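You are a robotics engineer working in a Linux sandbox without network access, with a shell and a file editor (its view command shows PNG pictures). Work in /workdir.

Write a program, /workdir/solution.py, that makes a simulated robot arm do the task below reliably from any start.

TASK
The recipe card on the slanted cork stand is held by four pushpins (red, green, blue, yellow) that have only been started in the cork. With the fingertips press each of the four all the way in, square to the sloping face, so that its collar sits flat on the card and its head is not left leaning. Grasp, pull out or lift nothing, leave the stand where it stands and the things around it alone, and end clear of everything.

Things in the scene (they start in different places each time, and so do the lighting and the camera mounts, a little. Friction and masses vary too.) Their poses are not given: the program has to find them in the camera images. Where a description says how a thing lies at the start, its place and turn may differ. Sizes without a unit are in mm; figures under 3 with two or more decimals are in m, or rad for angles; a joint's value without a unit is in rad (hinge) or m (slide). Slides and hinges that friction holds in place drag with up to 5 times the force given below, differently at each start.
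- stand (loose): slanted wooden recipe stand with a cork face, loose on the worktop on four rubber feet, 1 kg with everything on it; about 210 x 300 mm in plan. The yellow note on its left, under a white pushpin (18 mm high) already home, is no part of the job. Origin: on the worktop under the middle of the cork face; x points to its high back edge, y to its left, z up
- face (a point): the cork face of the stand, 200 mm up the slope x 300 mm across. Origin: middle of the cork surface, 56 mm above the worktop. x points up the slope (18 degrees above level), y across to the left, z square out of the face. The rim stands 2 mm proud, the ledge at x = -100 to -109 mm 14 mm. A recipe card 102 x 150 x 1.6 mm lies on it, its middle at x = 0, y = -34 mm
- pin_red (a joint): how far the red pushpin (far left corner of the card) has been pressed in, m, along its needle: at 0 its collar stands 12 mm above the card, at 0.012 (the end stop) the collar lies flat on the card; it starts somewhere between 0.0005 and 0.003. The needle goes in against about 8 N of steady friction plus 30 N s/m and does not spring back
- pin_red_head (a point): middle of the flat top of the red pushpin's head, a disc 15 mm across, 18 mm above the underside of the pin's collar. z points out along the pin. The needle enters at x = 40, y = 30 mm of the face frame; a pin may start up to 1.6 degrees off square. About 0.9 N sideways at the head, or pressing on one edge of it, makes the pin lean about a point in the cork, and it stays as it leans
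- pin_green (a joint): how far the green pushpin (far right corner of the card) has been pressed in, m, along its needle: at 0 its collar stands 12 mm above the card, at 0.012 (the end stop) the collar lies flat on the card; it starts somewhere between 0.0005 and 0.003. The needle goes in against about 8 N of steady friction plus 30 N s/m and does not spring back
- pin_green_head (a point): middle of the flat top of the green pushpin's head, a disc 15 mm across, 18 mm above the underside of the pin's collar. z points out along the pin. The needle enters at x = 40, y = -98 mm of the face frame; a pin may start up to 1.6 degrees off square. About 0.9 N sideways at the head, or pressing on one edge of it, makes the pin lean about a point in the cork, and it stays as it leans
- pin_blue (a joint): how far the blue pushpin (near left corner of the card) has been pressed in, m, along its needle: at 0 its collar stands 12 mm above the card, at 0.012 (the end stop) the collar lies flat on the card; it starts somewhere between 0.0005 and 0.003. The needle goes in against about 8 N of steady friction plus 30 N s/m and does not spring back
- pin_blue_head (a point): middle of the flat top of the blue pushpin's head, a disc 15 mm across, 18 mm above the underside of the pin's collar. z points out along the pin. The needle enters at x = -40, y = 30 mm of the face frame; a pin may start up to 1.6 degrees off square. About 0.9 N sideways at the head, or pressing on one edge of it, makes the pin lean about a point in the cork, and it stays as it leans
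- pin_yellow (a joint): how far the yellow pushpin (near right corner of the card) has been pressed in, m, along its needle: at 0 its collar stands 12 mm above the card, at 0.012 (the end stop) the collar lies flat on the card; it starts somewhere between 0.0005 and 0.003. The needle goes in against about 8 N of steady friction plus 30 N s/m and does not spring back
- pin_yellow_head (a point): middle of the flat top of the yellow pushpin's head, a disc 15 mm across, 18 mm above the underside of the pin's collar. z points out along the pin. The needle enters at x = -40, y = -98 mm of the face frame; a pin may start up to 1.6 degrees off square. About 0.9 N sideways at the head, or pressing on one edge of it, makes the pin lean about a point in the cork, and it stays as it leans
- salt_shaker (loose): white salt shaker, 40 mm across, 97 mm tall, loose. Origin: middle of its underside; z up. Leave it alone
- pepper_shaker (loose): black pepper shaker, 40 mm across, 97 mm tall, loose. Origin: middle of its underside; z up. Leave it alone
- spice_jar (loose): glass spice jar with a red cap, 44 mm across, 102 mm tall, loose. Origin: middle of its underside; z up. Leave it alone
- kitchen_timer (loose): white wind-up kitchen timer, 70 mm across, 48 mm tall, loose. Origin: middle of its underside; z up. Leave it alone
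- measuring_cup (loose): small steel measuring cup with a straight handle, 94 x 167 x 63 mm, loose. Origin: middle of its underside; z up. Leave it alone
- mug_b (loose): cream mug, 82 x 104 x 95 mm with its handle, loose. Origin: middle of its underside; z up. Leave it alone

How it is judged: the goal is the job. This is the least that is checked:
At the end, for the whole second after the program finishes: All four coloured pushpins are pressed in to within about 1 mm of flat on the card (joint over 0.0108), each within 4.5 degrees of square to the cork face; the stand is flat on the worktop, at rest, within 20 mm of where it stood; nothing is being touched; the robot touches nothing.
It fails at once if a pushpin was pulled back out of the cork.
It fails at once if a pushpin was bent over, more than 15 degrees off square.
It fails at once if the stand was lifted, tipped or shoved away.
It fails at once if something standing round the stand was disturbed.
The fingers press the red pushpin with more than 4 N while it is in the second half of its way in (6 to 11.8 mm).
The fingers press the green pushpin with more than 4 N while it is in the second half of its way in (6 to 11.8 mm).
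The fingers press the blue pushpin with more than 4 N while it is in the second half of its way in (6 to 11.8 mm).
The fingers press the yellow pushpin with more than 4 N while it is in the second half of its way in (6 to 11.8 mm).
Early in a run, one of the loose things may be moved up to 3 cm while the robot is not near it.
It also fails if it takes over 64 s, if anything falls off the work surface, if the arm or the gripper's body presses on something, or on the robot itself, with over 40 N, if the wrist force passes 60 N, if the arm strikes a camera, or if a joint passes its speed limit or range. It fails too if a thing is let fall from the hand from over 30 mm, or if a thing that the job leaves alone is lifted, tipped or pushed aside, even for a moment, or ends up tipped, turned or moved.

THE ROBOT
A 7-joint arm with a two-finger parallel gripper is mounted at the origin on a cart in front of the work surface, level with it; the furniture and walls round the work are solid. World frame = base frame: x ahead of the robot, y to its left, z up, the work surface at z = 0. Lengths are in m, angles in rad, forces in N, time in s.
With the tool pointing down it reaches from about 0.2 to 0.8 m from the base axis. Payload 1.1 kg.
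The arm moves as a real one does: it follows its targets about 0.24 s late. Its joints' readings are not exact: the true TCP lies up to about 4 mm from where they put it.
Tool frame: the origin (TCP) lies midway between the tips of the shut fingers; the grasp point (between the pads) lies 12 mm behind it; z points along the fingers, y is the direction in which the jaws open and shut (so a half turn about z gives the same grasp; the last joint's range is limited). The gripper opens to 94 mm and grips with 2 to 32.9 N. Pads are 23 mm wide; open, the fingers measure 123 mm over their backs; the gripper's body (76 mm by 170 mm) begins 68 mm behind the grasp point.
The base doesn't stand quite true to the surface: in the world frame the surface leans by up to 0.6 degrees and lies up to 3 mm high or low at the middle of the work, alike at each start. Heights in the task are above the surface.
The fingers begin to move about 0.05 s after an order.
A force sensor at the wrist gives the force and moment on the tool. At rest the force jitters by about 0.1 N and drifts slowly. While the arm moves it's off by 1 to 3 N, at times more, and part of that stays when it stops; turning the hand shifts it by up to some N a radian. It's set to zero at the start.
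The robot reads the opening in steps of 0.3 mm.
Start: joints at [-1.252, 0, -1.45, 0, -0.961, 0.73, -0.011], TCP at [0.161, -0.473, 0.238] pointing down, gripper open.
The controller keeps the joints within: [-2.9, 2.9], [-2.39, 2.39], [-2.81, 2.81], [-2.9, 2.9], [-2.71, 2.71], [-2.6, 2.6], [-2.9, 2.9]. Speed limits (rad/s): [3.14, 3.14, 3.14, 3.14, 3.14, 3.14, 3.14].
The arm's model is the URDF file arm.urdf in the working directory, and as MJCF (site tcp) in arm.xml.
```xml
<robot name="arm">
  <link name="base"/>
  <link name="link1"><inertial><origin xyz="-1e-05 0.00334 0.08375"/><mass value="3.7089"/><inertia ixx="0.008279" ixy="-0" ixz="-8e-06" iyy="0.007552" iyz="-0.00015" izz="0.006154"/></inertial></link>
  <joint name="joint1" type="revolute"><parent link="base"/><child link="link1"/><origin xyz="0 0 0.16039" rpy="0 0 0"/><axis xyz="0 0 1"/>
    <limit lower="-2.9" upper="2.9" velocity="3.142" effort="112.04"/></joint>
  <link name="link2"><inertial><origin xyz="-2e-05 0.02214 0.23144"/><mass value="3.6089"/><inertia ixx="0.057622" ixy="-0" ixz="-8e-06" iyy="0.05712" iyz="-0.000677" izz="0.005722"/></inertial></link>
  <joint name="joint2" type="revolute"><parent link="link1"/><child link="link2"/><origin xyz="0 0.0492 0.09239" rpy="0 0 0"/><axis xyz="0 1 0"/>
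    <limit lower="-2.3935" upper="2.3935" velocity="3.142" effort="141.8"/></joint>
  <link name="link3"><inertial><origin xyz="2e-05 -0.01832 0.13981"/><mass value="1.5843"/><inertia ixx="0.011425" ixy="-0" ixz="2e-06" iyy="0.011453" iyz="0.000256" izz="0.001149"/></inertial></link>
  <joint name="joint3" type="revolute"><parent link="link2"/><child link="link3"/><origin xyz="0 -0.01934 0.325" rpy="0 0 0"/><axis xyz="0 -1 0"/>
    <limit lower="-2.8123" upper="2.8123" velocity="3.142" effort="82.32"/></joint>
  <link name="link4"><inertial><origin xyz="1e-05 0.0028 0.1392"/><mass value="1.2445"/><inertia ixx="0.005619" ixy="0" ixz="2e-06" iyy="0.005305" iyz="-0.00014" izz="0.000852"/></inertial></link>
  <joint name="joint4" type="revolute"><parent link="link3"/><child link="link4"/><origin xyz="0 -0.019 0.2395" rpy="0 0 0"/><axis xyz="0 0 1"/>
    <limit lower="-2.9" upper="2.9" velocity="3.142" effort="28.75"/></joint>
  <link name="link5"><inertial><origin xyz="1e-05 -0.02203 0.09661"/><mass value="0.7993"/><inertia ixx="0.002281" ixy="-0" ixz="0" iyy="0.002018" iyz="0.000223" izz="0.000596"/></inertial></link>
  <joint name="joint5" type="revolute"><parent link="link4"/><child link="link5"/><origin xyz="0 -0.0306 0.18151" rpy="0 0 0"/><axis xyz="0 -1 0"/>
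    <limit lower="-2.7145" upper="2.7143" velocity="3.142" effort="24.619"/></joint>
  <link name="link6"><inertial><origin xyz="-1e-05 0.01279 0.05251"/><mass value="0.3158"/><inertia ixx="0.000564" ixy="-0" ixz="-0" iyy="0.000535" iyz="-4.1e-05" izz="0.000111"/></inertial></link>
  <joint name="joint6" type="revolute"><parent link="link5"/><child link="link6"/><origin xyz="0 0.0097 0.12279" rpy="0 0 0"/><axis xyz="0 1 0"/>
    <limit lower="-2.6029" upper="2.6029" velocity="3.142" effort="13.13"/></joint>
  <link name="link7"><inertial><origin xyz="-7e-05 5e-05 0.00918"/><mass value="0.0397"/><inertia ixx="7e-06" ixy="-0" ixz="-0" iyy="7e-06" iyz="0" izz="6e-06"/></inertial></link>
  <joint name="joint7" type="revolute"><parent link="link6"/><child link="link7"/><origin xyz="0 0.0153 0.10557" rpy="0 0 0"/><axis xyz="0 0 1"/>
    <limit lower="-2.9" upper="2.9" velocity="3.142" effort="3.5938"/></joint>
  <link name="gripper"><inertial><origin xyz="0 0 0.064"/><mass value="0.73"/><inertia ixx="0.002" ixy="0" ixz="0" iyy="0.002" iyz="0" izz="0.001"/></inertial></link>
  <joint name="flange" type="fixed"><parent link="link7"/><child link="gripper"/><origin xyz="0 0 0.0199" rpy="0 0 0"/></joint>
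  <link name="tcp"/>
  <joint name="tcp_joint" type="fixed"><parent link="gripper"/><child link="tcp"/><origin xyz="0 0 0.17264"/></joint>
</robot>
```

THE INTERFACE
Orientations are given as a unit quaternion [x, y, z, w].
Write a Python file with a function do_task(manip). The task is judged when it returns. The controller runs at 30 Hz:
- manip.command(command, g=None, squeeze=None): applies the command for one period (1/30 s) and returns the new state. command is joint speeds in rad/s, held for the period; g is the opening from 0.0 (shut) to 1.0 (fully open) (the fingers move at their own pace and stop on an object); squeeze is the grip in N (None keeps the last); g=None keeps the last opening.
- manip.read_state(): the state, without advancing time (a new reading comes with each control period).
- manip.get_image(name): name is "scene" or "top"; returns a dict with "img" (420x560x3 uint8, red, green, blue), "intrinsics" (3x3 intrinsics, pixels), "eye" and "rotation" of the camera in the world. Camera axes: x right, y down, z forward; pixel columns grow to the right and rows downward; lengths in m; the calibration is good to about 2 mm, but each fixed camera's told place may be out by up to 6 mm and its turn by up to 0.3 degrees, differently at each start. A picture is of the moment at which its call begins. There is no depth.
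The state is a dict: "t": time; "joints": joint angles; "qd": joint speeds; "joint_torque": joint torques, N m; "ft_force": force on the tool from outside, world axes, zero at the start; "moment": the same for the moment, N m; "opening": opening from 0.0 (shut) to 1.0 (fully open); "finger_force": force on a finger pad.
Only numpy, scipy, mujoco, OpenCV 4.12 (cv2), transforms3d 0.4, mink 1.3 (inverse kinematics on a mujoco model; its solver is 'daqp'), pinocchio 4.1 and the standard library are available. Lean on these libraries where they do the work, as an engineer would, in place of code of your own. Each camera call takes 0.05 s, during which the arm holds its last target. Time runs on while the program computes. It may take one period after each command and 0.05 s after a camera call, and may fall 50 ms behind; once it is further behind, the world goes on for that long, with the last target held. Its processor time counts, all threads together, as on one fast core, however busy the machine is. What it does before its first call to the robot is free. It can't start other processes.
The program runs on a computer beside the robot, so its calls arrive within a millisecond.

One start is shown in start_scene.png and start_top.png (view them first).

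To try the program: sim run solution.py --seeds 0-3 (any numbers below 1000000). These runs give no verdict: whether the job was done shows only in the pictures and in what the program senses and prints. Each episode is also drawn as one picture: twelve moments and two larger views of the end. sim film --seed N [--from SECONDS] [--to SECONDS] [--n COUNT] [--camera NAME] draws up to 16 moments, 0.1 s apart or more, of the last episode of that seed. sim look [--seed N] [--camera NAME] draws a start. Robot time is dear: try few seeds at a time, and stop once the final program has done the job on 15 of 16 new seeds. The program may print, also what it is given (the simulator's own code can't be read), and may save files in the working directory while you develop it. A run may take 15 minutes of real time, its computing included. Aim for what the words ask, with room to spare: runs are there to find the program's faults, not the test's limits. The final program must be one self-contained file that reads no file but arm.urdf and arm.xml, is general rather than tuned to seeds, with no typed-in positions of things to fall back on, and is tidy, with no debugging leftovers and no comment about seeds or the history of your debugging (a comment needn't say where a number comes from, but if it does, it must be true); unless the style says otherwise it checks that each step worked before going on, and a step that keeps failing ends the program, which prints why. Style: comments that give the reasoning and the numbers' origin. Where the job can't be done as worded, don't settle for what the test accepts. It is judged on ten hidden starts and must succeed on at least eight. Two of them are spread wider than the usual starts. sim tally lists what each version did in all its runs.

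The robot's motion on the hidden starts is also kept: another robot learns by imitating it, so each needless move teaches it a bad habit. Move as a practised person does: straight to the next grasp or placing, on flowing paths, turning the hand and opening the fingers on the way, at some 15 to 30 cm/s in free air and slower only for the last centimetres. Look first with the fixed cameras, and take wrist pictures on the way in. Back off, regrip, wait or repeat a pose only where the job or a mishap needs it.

View /workdir/start_scene.png

View /workdir/start_top.png

```bash
cd /workdir; ls -la; cat arm.xml; sim --help; sim run --help; nproc
```

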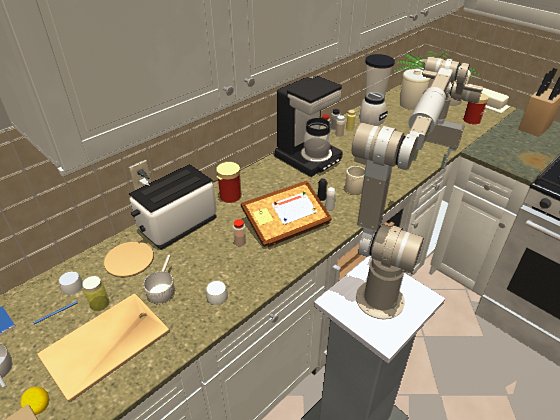

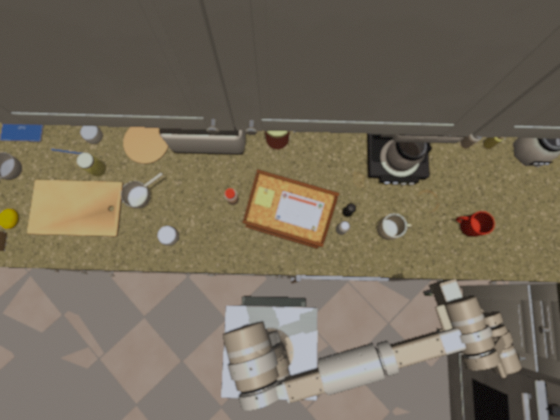

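```text
total 692
drwxr-xr-x  3 agent agent   4096 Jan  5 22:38 .
drwxr-xr-x 23 root  root    4096 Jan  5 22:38 ..
-rw-r--r--  1 agent agent   3451 Jan  1  1970 arm.urdf
-rw-r--r--  1 agent agent   2389 Jan  1  1970 arm.xml
drwxr-xr-x  2 agent agent   4096 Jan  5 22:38 pics
-rw-r--r--  1 agent agent 401865 Jan  1  1970 start_scene.png
-rw-r--r--  1 agent agent 281164 Jan  1  1970 start_top.png
<mujoco model="arm">
  <compiler angle="radian" eulerseq="XYZ"/>
  <worldbody>
    <body name="link1" pos="0 0 0.16039" euler="0 0 0">
      <joint name="joint1" axis="0 0 1" range="-2.9 2.9" armature="2.5"/>
      <inertial pos="-1e-05 0.00334 0.08375" mass="3.7089" fullinertia="0.008279 0.007552 0.006154 -0 -8e-06 -0.00015"/>
      <body name="link2" pos="0 0.0492 0.09239" euler="0 0 0">
        <joint name="joint2" axis="0 1 0" range="-2.3935 2.3935" armature="4.04"/>
        <inertial pos="-2e-05 0.02214 0.23144" mass="3.6089" fullinertia="0.057622 0.05712 0.005722 -0 -8e-06 -0.000677"/>
        <body name="link3" pos="0 -0.01934 0.325" euler="0 0 0">
          <joint name="joint3" axis="0 -1 0" range="-2.8123 2.8123" armature="1.55"/>
          <inertial pos="2e-05 -0.01832 0.13981" mass="1.5843" fullinertia="0.011425 0.011453 0.001149 -0 2e-06 0.000256"/>
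          <body name="link4" pos="0 -0.019 0.2395" euler="0 0 0">
            <joint name="joint4" axis="0 0 1" range="-2.9 2.9" armature="0.352"/>
            <inertial pos="1e-05 0.0028 0.1392" mass="1.2445" fullinertia="0.005619 0.005305 0.000852 0 2e-06 -0.00014"/>
            <body name="link5" pos="0 -0.0306 0.18151" euler="0 0 0">
              <joint name="joint5" axis="0 -1 0" range="-2.7145 2.7143" armature="0.211"/>
              <inertial pos="1e-05 -0.02203 0.09661" mass="0.7993" fullinertia="0.002281 0.002018 0.000596 -0 0 0.000223"/>
              <body name="link6" pos="0 0.0097 0.12279" euler="0 0 0">
                <joint name="joint6" axis="0 1 0" range="-2.6029 2.6029" armature="0.103"/>
                <inertial pos="-1e-05 0.01279 0.05251" mass="0.3158" fullinertia="0.000564 0.000535 0.000111 -0 -0 -4.1e-05"/>
                <body name="link7" pos="0 0.0153 0.10557" euler="0 0 0">
                  <joint name="joint7" axis="0 0 1" range="-2.9 2.9" armature="0.00653"/>
                  <inertial pos="-7e-05 5e-05 0.00918" mass="0.0397" fullinertia="7e-06 7e-06 6e-06 -0 -0 0"/>
                  <body name="gripper" pos="0 0 0.0199" euler="0 0 0">
                    <inertial pos="0 0 0.064" mass="0.73" diaginertia="0.002 0.002 0.001"/>
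                    <site name="tcp" pos="0 0 0.17264"/>
                  </body>
                </body>
              </body>
            </body>
          </body>
        </body>
      </body>
    </body>
  </worldbody>
</mujoco>usage: sim [-h] {run,look,film,tally} ...

positional arguments:
  {run,look,film,tally}

options:
  -h, --help            show this help message and exit
usage: sim run [-h] [--seeds SEEDS] [--film] program

positional arguments:
  program

options:
  -h, --help     show this help message and exit
  --seeds SEEDS
  --film
4
```

```bash
cd /workdir; mkdir -p d; cat > grab.py <<'E'
import numpy as np, pickle, time
def do_task(m):
    o={n:[m.get_image(n) for _ in range(3)] for n in("scene","top")}
    o['s']=m.read_state()
    print(o['s'])
    for n in("scene","top"):
        print({k:v for k,v in o[n][0].items() if k!='img'})
    pickle.dump(o,open('d/g_%d.pkl'%(abs(o['top'][0]['eye'][0])*1e6),'wb'))
E
time sim run grab.py --seeds 0-3; ls d pics; sim look --help; sim film --help
```

```text
seed 0: ran (1.6 s)
  peaks (forces smoothed over 0.04 s; joint_speed as a share of its limit): {'wrist_N': 0.01, 'joint_speed': 0.0}
  printed:
    {'t': 0.3, 'joints': array([-1.25250249e+00,  9.73174555e-04, -1.45153113e+00,  8.91451525e-05,
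           -9.61326913e-01,  7.29608701e-01, -1.05025346e-02]), 'qd': array([ 0.00062274, -0.00278719, -0.00021224,  0.00143471, -0.00056564,
           -0.00039693,  0.00110632]), 'joint_torque': array([ 3.31271992e-02, -2.14890526e+01,  1.58112017e+01, -3.79099086e-01,
            1.38185506e+00, -2.40950244e-02, -1.52681377e-02]), 'ft_force': array([-0.065358  ,  0.00738863, -0.02550848]), 'moment': array([ 0.00378151, -0.00389272,  0.00223988]), 'finger_force': 0.0, 'opening': 0.9992125984251969}
    {'intrinsics': array([[456.06567877,   0.        , 288.27827389],
           [  0.        , 456.06567877, 206.40175495],
           [  0.        ,   0.        ,   1.        ]]), 'eye': array([-0.43634306,  0.87169308,  1.19320684]), 'rotation': array([-0.32928742,  0.84884853, -0.38151939,  0.15958988])}
    {'intrinsics': array([[390.61414356,   0.        , 278.99701548],
           [  0.        , 390.61414356, 210.83447963],
           [  0.        ,   0.        ,   1.        ]]), 'eye': array([ 0.21676434, -0.02305948,  1.37325581]), 'rotation': array([-0.70168333,  0.70513893, -0.07029974,  0.0740104 ])}
seed 1: ran (1.6 s)
  peaks (forces smoothed over 0.04 s; joint_speed as a share of its limit): {'wrist_N': 0.01, 'joint_speed': 0.0}
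  printed:
    {'t': 0.3, 'joints': array([-1.25250468e+00,  9.65044557e-04, -1.45153008e+00,  8.54071077e-05,
           -9.61328911e-01,  7.29609549e-01, -1.04945807e-02]), 'qd': array([-0.00113692,  0.00017013,  0.00052731,  0.00021704, -0.00012917,
            0.00141215, -0.00135038]), 'joint_torque': array([ 5.81183698e-02, -2.15052659e+01,  1.58291805e+01, -4.03578067e-01,
            1.38367311e+00, -1.94242719e-02, -1.55519657e-03]), 'ft_force': array([-0.07745282, -0.05241053, -0.00767978]), 'moment': array([-0.00215333, -0.00613571,  0.00756755]), 'finger_force': 0.0, 'opening': 0.9992125984251969}
    {'intrinsics': array([[456.06567877,   0.        , 288.27827389],
           [  0.        , 456.06567877, 206.40175495],
           [  0.        ,   0.        ,   1.        ]]), 'eye': array([-0.42015077,  0.89005977,  1.19587247]), 'rotation': array([-0.34851075,  0.840641  , -0.38210461,  0.16080744])}
    {'intrinsics': array([[390.61414356,   0.        , 278.99701548],
           [  0.        , 390.61414356, 210.83447963],
           [  0.        ,   0.        ,   1.        ]]), 'eye': array([ 0.21650467, -0.03371933,  1.36870135]), 'rotation': array([-0.69741626,  0.71100934, -0.06292466,  0.06416198])}
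seed 2: ran (1.6 s)
  peaks (forces smoothed over 0.04 s; joint_speed as a share of its limit): {'wrist_N': 0.01, 'joint_speed': 0.0}
  printed:
    {'t': 0.3, 'joints': array([-1.25250632e+00,  9.70786375e-04, -1.45152885e+00,  8.82069838e-05,
           -9.61325525e-01,  7.29604741e-01, -1.04972365e-02]), 'qd': array([-1.99689335e-05,  8.82961262e-05,  1.58098889e-03,  3.29876009e-04,
           -6.52373150e-04,  5.60728502e-04, -8.92832890e-04]), 'joint_torque': array([ 5.72591686e-02, -2.14932169e+01,  1.58028717e+01, -4.18950645e-01,
            1.42614614e+00, -1.83736962e-02, -8.37654040e-03]), 'ft_force': array([ 0.03662748, -0.08101178, -0.01780723]), 'moment': array([ 0.00389002,  0.00458956, -0.00302117]), 'finger_force': 0.0, 'opening': 0.9992125984251969}
    {'intrinsics': array([[456.06567877,   0.        , 288.27827389],
           [  0.        , 456.06567877, 206.40175495],
           [  0.        ,   0.        ,   1.        ]]), 'eye': array([-0.44093962,  0.87133453,  1.20183355]), 'rotation': array([-0.34744505,  0.84181461, -0.38211753,  0.15689582])}
    {'intrinsics': array([[390.61414356,   0.        , 278.99701548],
           [  0.        , 390.61414356, 210.83447963],
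           [  0.        ,   0.        ,   1.        ]]), 'eye': array([ 0.20300614, -0.04144052,  1.39762659]), 'rotation': array([-0.69436896,  0.71269548, -0.06604813,  0.07452885])}
seed 3: ran (1.6 s)
  peaks (forces smoothed over 0.04 s; joint_speed as a share of its limit): {'wrist_N': 0.01, 'joint_speed': 0.0}
  printed:
    {'t': 0.3, 'joints': array([-1.25250416e+00,  9.75837912e-04, -1.45153429e+00,  8.65800785e-05,
           -9.61323860e-01,  7.29608409e-01, -1.05007057e-02]), 'qd': array([ 0.00034512,  0.00083928, -0.00120613, -0.00120121, -0.00293299,
           -0.00174954, -0.00093281]), 'joint_torque': array([ 5.04828961e-02, -2.14976472e+01,  1.57564983e+01, -4.01624422e-01,
            1.41142103e+00,  3.14210403e-03,  1.35254746e-02]), 'ft_force': array([-0.04639145,  0.03632032, -0.04852823]), 'moment': array([ 0.00922345,  0.00048821, -0.0058041 ]), 'finger_force': 0.0, 'opening': 0.9992125984251969}
    {'intrinsics': array([[456.06567877,   0.        , 288.27827389],
           [  0.        , 456.06567877, 206.40175495],
           [  0.        ,   0.        ,   1.        ]]), 'eye': array([-0.43135275,  0.88298164,  1.20610089]), 'rotation': array([-0.35826307,  0.83640356, -0.38525428,  0.15380439])}
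    {'intrinsics': array([[390.61414356,   0.        , 278.99701548],
           [  0.        , 390.61414356, 210.83447963],
           [  0.        ,   0.        ,   1.        ]]), 'eye': array([ 0.21821558, -0.04183163,  1.39241973]), 'rotation': array([-0.6992577 ,  0.70873462, -0.06216668,  0.06977972])}
4 run
d:
g_203006.pkl
g_216504.pkl
g_216764.pkl
g_218215.pkl

pics:
usage: sim look [-h] [--seed SEED] [--camera CAMERA]

options:
  -h, --help       show this help message and exit
  --seed SEED
  --camera CAMERA
usage: sim film [-h] [--seed SEED] [--from START] [--to STOP] [--n N]
                [--camera CAMERA]

options:
  -h, --help       show this help message and exit
  --seed SEED
  --from START
  --to STOP
  --n N
  --camera CAMERA

real	0m7.838s
user	0m0.020s
sys	0m0.016s
```

```bash
cd /workdir; cat > v.py <<'E'
import numpy as np,pickle,glob,cv2
from scipy.spatial.transform import Rotation as R
rows=[]
for f in ['216764','216504','203006','218215']:
    o=pickle.load(open('d/g_%s.pkl'%f,'rb')); r=[]
    for n in('scene','top'):
        c=o[n][0]; p=c['intrinsics']@R.from_quat(c['rotation']).inv().apply(np.array([.48,-.05,.05])-c['eye']); u,v=(p[:2]/p[2]).astype(int)
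        r.append(cv2.resize(c['img'][v-55:v+55,u-80:u+80,::-1],None,fx=5,fy=5,interpolation=cv2.INTER_NEAREST))
        print(np.std(c['img'].astype(float)-o[n][1]['img']))
    rows.append(np.hstack(r))
cv2.imwrite('a.png',np.vstack(rows[:2]));cv2.imwrite('b.png',np.vstack(rows[2:]))
E
python3 v.py; ls pics
```

View /workdir/a.png

View /workdir/b.png

```text
1.029434281884192
1.092377179877069
1.0464205320349427
1.1656596527508274
1.0421008787111121
1.1177278483040352
1.069832623794531
1.1250380114892318
```

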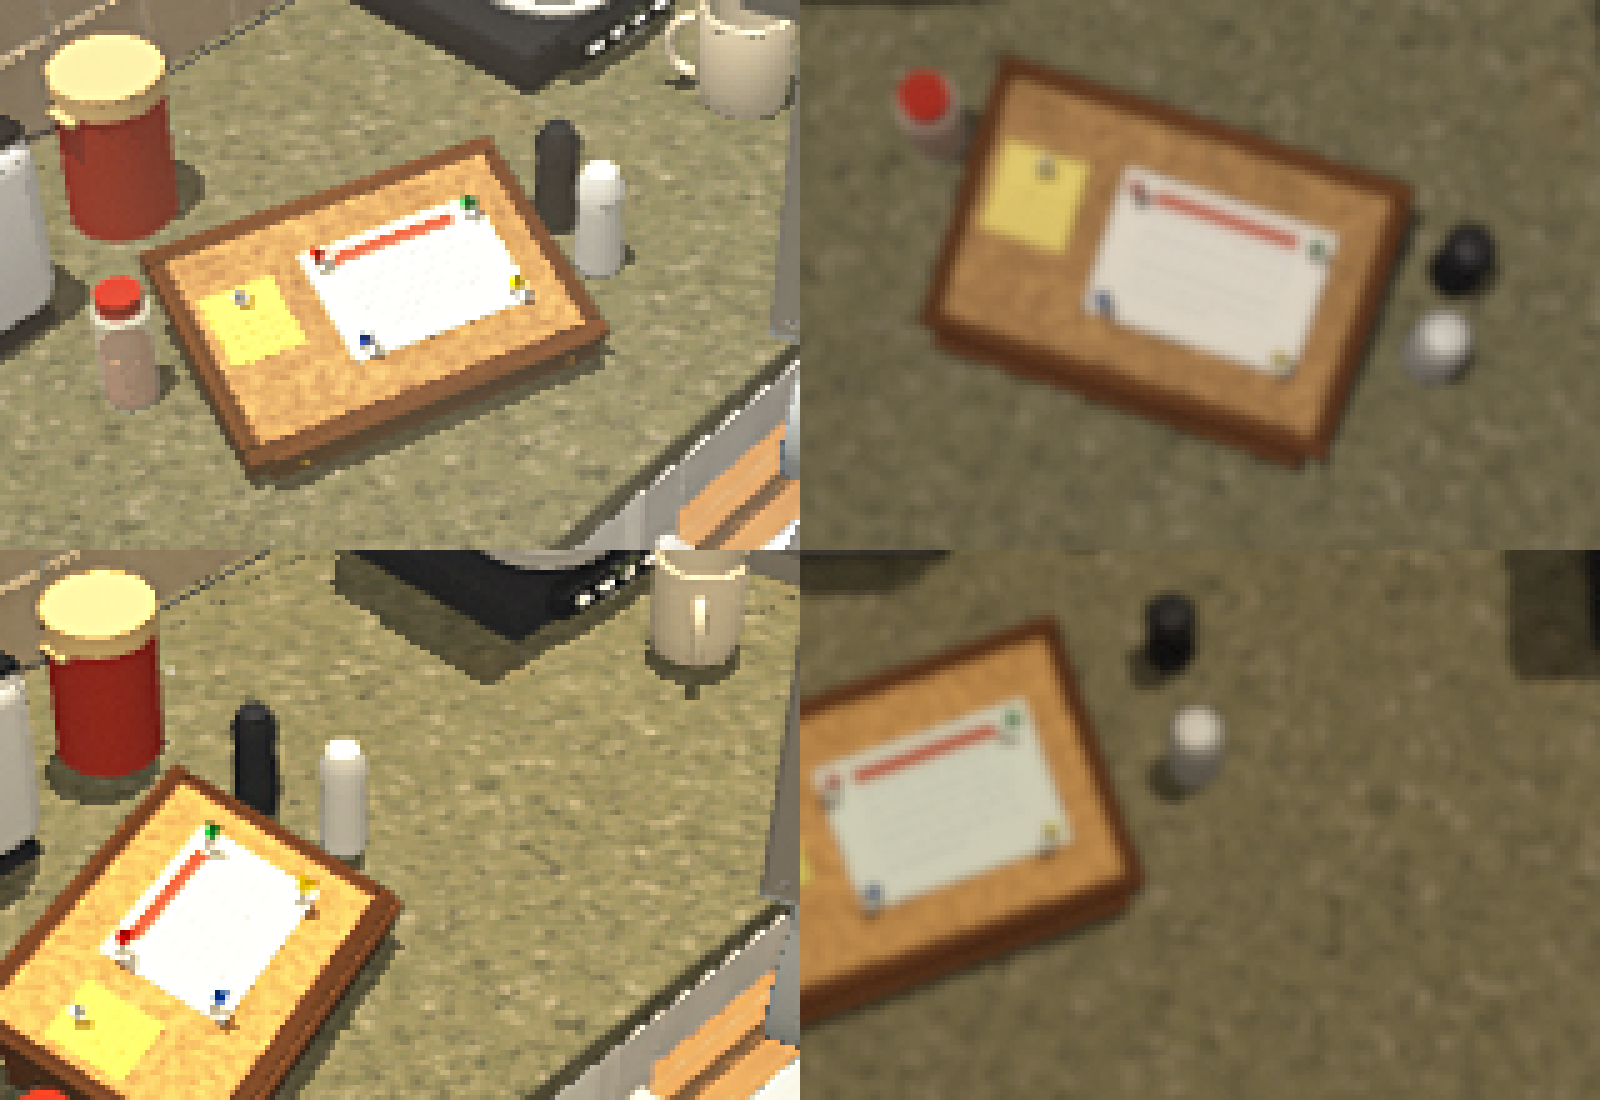

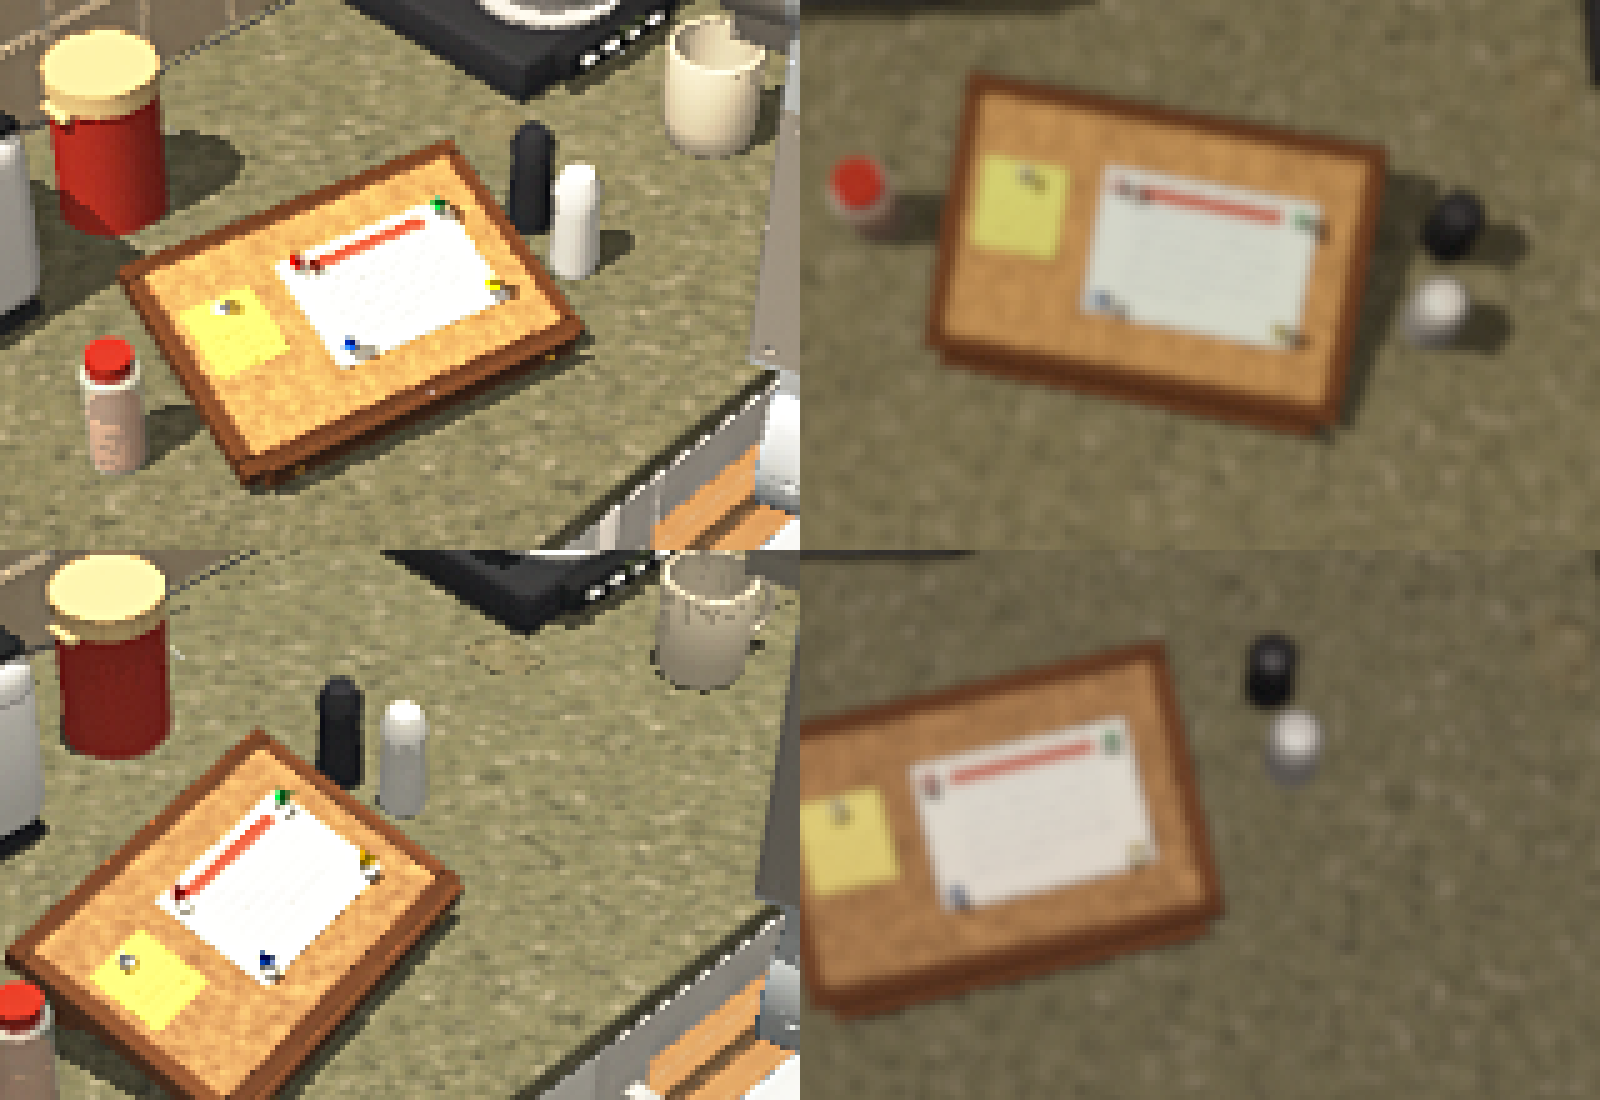

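```bash
cd /workdir; cat > per.py <<'E'
import cv2
import numpy as np
from scipy.ndimage import map_coordinates
from scipy.optimize import least_squares
from scipy.spatial.transform import Rotation

SLOPE=np.radians(18); FACE_HEIGHT=.056
class View:
    def __init__(s,shot):
        s.img=shot['img'].astype(np.float32); s.K=np.array(shot['intrinsics']); s.eye=np.array(shot['eye']); s.R=Rotation.from_quat(shot['rotation']).as_matrix()
    def project(s,p):
        c=(p-s.eye)@s.R@s.K.T
        return c[...,:2]/c[...,2:]
    def sample(s,uv):
        uv=uv.astype(np.float32)
        return cv2.remap(s.img,uv[...,0],uv[...,1],cv2.INTER_LINEAR)
def frame(yaw): return Rotation.from_euler('ZY',[yaw,-SLOPE]).as_matrix()
def rect(x0,x1,y0,y1,z): return np.array([[x0,y0,z],[x1,y0,z],[x1,y1,z],[x0,y1,z]])
CARD=rect(-.051,.051,-.109,.041,.0016); CORK=rect(-.1,.1,-.15,.15,0); RIM=rect(-.109,.109,-.159,.159,0)
def coarse(v):
    cell=.004
    xs=np.arange(.1,.95,cell); ys=np.arange(-.7,.7,cell)
    g=np.stack([*np.meshgrid(xs,ys),np.full((len(ys),len(xs)),FACE_HEIGHT)],-1)
    plan=v.sample(v.project(g))
    best=(-1,)
    n=40
    for yaw in np.radians(np.arange(-90,91,5)):
        t=np.empty((2*n+1,2*n+1,3),np.float32); t[:]=np.median(plan,axis=(0,1))
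        for poly,col in((rect(-.109,.1,-.15,.15,0),(90,50,25)),(rect(-.092,.092,-.142,.142,0),(180,130,75)),(CARD,(205,205,195))):
            cv2.fillConvexPoly(t,np.round((poly@frame(yaw).T)[:,:2]/cell+n).astype(np.int32),col)
        _,sc,_,(i,j)=cv2.minMaxLoc(cv2.matchTemplate(plan,t,cv2.TM_CCOEFF_NORMED))
        best=max(best,(sc,xs[i+n],ys[j+n],yaw))
    return best
E
cat > t1.py <<'E'
from per import *
import pickle,time
rows=[]
for f in ['216764','216504','203006','218215']:
    o=pickle.load(open('d/g_%s.pkl'%f,'rb')); V=[View(o[n][0]) for n in('scene','top')]
    t=time.process_time();b=coarse(V[1]);print(b,time.process_time()-t)
    X,Y=np.meshgrid(np.arange(.13,-.13,-.0005),np.arange(.18,-.18,-.0005),indexing='ij')
    P=np.stack([X,Y,0*X],-1)@frame(b[3]).T+[b[1],b[2],.056]
    r=[]
    for v in V:
        im=v.sample(v.project(P))[...,::-1].copy()
        for q in(CARD,CORK): cv2.polylines(im,[np.int32(np.c_[.18-q[:,1],.13-q[:,0]]/.0005)],True,(255,0,0))
        r.append(im)
    rows.append(np.hstack(r))
    if f=='216764':
        def tri(a,b):
            return least_squares(lambda p:np.r_[V[0].project(p)-a,V[1].project(p)-b],[.5,0,.3])
        for a,b in[((229,90),(212,127)),((249,81),(251,128)),((228,169),(277,128))]:
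            r=tri(a,b);print(r.x,r.fun)
        cv2.imwrite('b.png',cv2.resize(np.hstack([v.img[...,::-1] for v in V]),None,fx=1.7,fy=1.7))
cv2.imwrite('a.png',np.vstack(rows[:3]))
E
python3 t1.py
```

View /workdir/a.png

View /workdir/b.png

```text
(0.8822895288467407, np.float64(0.5000000000000003), np.float64(-0.01999999999999935), np.float64(-0.3490658503988659)) 0.4277419269999999
[0.55342581 0.11521943 0.58541506] [-8.67102865 -2.98740134  4.14665536  5.3035651 ]
[0.55393156 0.03279191 0.58134318] [-7.79669187 -2.35769662  3.5736529   4.59533178]
[ 0.75999128 -0.01638875  0.11935592] [-2.66060008 -0.74670359  1.45709017  1.87893691]
(0.8891361355781555, np.float64(0.4880000000000003), np.float64(0.1640000000000008), np.float64(0.3490658503988659)) 0.33615907200000006
(0.8774138689041138, np.float64(0.5040000000000003), np.float64(-0.015999999999999348), np.float64(-0.2617993877991494)) 0.3526276260000001
(0.8881641626358032, np.float64(0.4840000000000003), np.float64(0.10400000000000076), np.float64(0.2617993877991494)) 0.3434720959999997
[ WARN:0@1.018] global loadsave.cpp:1063 imwrite_ Unsupported depth image for selected encoder is fallbacked to CV_8U.
```

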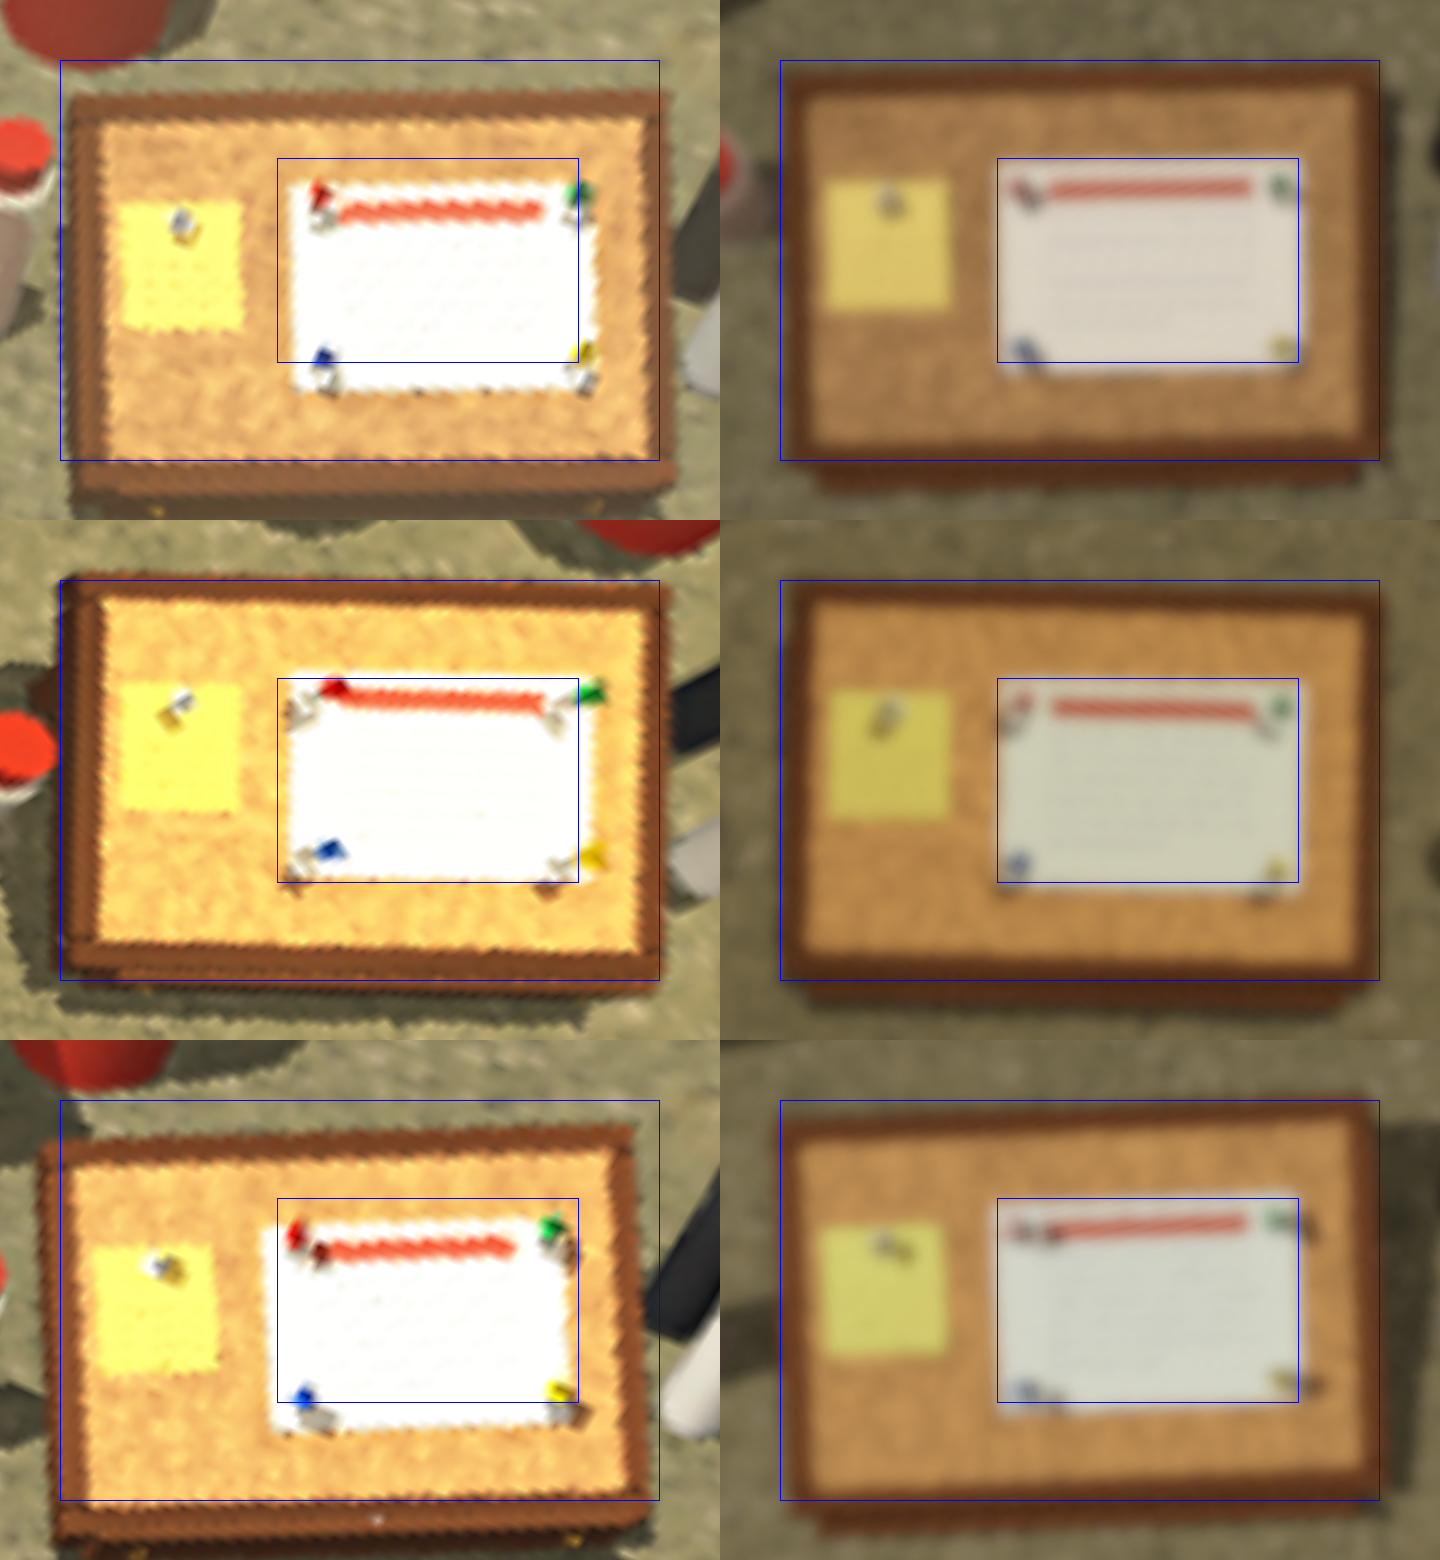

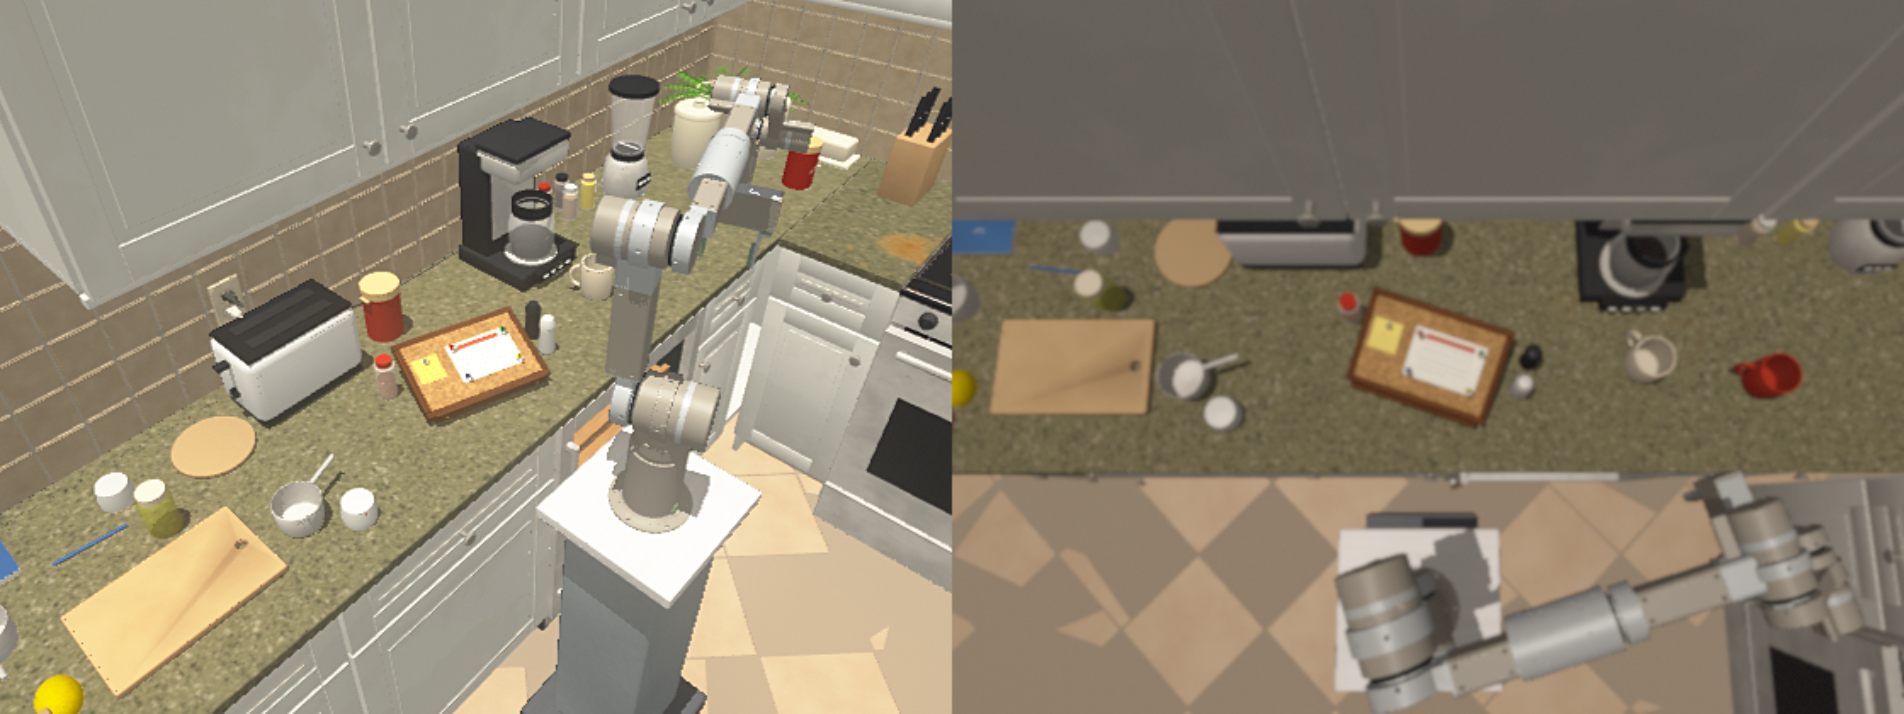

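```bash
cd /workdir; cat >> per.py <<'E'

INNER=rect(-.088,.088,-.138,.138,.001)
def fit(v,pose,verbose=False):
    pts=[];nrm=[];ch=[]
    for poly,c in((CARD,2),(INNER,0)):
        for a,b in zip(poly,np.roll(poly,-1,0)):
            L=np.linalg.norm(b-a);d=(b-a)/L
            for s in np.arange(.012,L-.0119,.002):
                pts.append(a+s*d);nrm.append([d[1],-d[0],0]);ch.append(c)
    pts,nrm,ch=map(np.array,(pts,nrm,ch))
    def world(p,x): return p@frame(x[2]).T+[x[0],x[1],FACE_HEIGHT]
    x=np.r_[pose,0,0]
    for reach in(.012,.008,.007):
        s=np.linspace(-reach,reach,33)
        prof=v.sample(v.project(world(pts[:,None]+s[:,None]*nrm[:,None],x)))[np.arange(len(ch)),:,ch]
        drop=np.clip(-np.diff(prof,axis=1),0,None)**2+1e-9
        off=drop@((s[1:]+s[:-1])/2)/drop.sum(1)
        seen=world(pts+off[:,None]*nrm,x); ray=seen-v.eye
        def res(y):
            F=frame(y[2]);P=world(pts,y)
            hit=v.eye+ray*(((P-v.eye)@F[:,2])/(ray@F[:,2]))[:,None]
            return np.sum((hit-P)@F*nrm,1)-np.where(ch==2,y[3],y[4])
        r=least_squares(res,x,loss='cauchy',f_scale=.001,x_scale=[.001,.001,.01,.001,.001]);x=r.x
    if verbose: print(np.round(x*[1e3,1e3,57.3,1e3,1e3],2),np.median(abs(r.fun))*1e3,np.mean(abs(r.fun)<.002))
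    return x[:3]
E
cat > t2.py <<'E'
from per import *
import pickle,time
for f in ['216764','216504','203006','218215']:
    o=pickle.load(open('d/g_%s.pkl'%f,'rb'))
    for n in('scene','top'):
        v=View(o[n][0]);b=coarse(v);t=time.process_time();fit(v,b[1:],True);print('   ',b[0],time.process_time()-t)
E
python3 t2.py
cat > arm.py <<'E'
import mujoco,mink
DT=1/30
class Kin:
    def __init__(s):
        s.model=mujoco.MjModel.from_xml_path('arm.xml'); s.c=mink.Configuration(s.model)
        s.task=mink.FrameTask('tcp','site',1,.3)
    def fk(s,q):
        s.c.update(q);T=s.c.get_transform_frame_to_world('tcp','site');return T.translation(),T.rotation().as_matrix()
    def ik(s,p,R,q,n=3):
        s.c.update(q);s.task.set_target(mink.SE3.from_rotation_and_translation(mink.SO3.from_matrix(R),p))
        for _ in range(n): s.c.integrate_inplace(mink.solve_ik(s.c,[s.task],1,'daqp',damping=1e-6),1)
        return s.c.q.copy()
E
cat per.py arm.py > t3.py; cat >> t3.py <<'E'
np.set_printoptions(precision=3,suppress=True)
k=Kin();q0=np.array([-1.252, 0, -1.45, 0, -0.961, 0.73, -0.011]);p0,R0=k.fk(q0);print(p0,R0)
for x,y,yaw in[(.5,-.1,-.35),(.53,.2,.35),(.55,.2,-.5),(.45,-.2,.5)]:
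  for spin in(0,90,180,270):
    F=frame(yaw);R=F@np.diag([-1,1,-1])@Rotation.from_euler('z',spin,degrees=True).as_matrix();rv=Rotation.from_matrix(R@R0.T).as_rotvec();q=q0
    for s in np.linspace(0,1,60): q=k.ik(p0+s*([x,y,.09]-p0),Rotation.from_rotvec(s*rv).as_matrix()@R0,q)
    print(spin,q,k.c.data.xpos[5])
E
python3 t3.py
```

```text
[461.83  -8.55 -19.35  -0.81  -3.67] 0.7660148170491435 0.7694805194805194
    0.5691115856170654 0.03183193699999998
[496.51 -20.81 -18.94   2.04  -1.5 ] 0.41490895416068524 0.9935064935064936
    0.8822895288467407 0.019760012000000104
[ 4.9185e+02  1.5855e+02  1.8920e+01  2.2000e-01 -1.7100e+00] 0.5624027317175753 0.913961038961039
    0.5191267728805542 0.03944323500000024
[486.92 161.91  18.67   1.7   -1.18] 0.3263876564184372 0.9935064935064936
    0.8891361355781555 0.020190491999999782
[ 4.8852e+02 -2.9900e+00 -1.2550e+01  3.8000e-01 -3.3000e+00] 0.5194558425811064 0.974025974025974
    0.5611293315887451 0.03585894600000028
[501.18 -15.83 -12.45   2.13  -1.07] 0.29825693299913597 0.9935064935064936
    0.8774138689041138 0.020509372000000248
[489.58 107.47  12.74   0.94  -2.73] 0.5201042796558886 0.9821428571428571
    0.5889116525650024 0.04220809399999981
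[483.87 104.11  12.6    2.18  -1.71] 0.3901235630668215 0.9886363636363636
    0.8881641626358032 0.019765093000000178
[ 0.162 -0.473  0.239] [[-0.324  0.946  0.   ]
 [ 0.946  0.324 -0.001]
 [-0.001 -0.    -1.   ]]
0 [-0.163 -0.173 -1.973 -0.067 -0.785  0.248  0.213] [ 0.347 -0.077  0.479]
90 [-0.163 -0.171 -1.97  -0.067 -0.793  0.241  1.784] [ 0.347 -0.077  0.48 ]
180 [-0.363  0.461 -1.573  0.228 -2.714 -1.945  2.9  ] [ 0.478 -0.202  0.349]
270 [-0.163 -0.173 -1.973 -0.067 -0.784  0.25  -1.358] [ 0.347 -0.077  0.479]
0 [ 0.352 -0.01  -1.827 -0.001 -0.726  0.284  0.002] [0.387 0.121 0.475]
90 [ 0.352 -0.007 -1.822 -0.001 -0.738  0.273  1.573] [0.388 0.122 0.476]
180 [ 0.25   0.624 -1.279  0.155 -2.714 -1.798  2.9  ] [0.573 0.127 0.375]
270 [ 0.314  0.002 -2.502  2.9   -2.213 -2.509  1.783] [0.221 0.114 0.235]
0 [ 0.513  0.155 -1.665 -0.289 -0.724  0.443  1.107] [0.41  0.21  0.479]
90 [ 0.514  0.156 -1.662 -0.289 -0.73   0.438  2.678] [0.41  0.21  0.479]
180 [-0.801 -1.445 -2.81   2.837 -0.988 -0.984 -0.262] [ 0.093 -0.038  0.371]
270 [ 0.513  0.155 -1.665 -0.289 -0.723  0.444 -0.464] [0.41  0.21  0.479]
0 [-0.66  -0.082 -1.886  0.306 -0.848  0.376 -1.248] [ 0.29  -0.248  0.47 ]
90 [-0.66  -0.08  -1.883  0.306 -0.856  0.369  0.323] [ 0.29  -0.248  0.471]
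180 [-0.66  -0.079 -1.881  0.306 -0.861  0.365  1.893] [ 0.291 -0.249  0.471]
270 [-0.538  0.34  -2.097  0.826  2.042  2.603  2.9  ] [ 0.307 -0.195  0.224]
```

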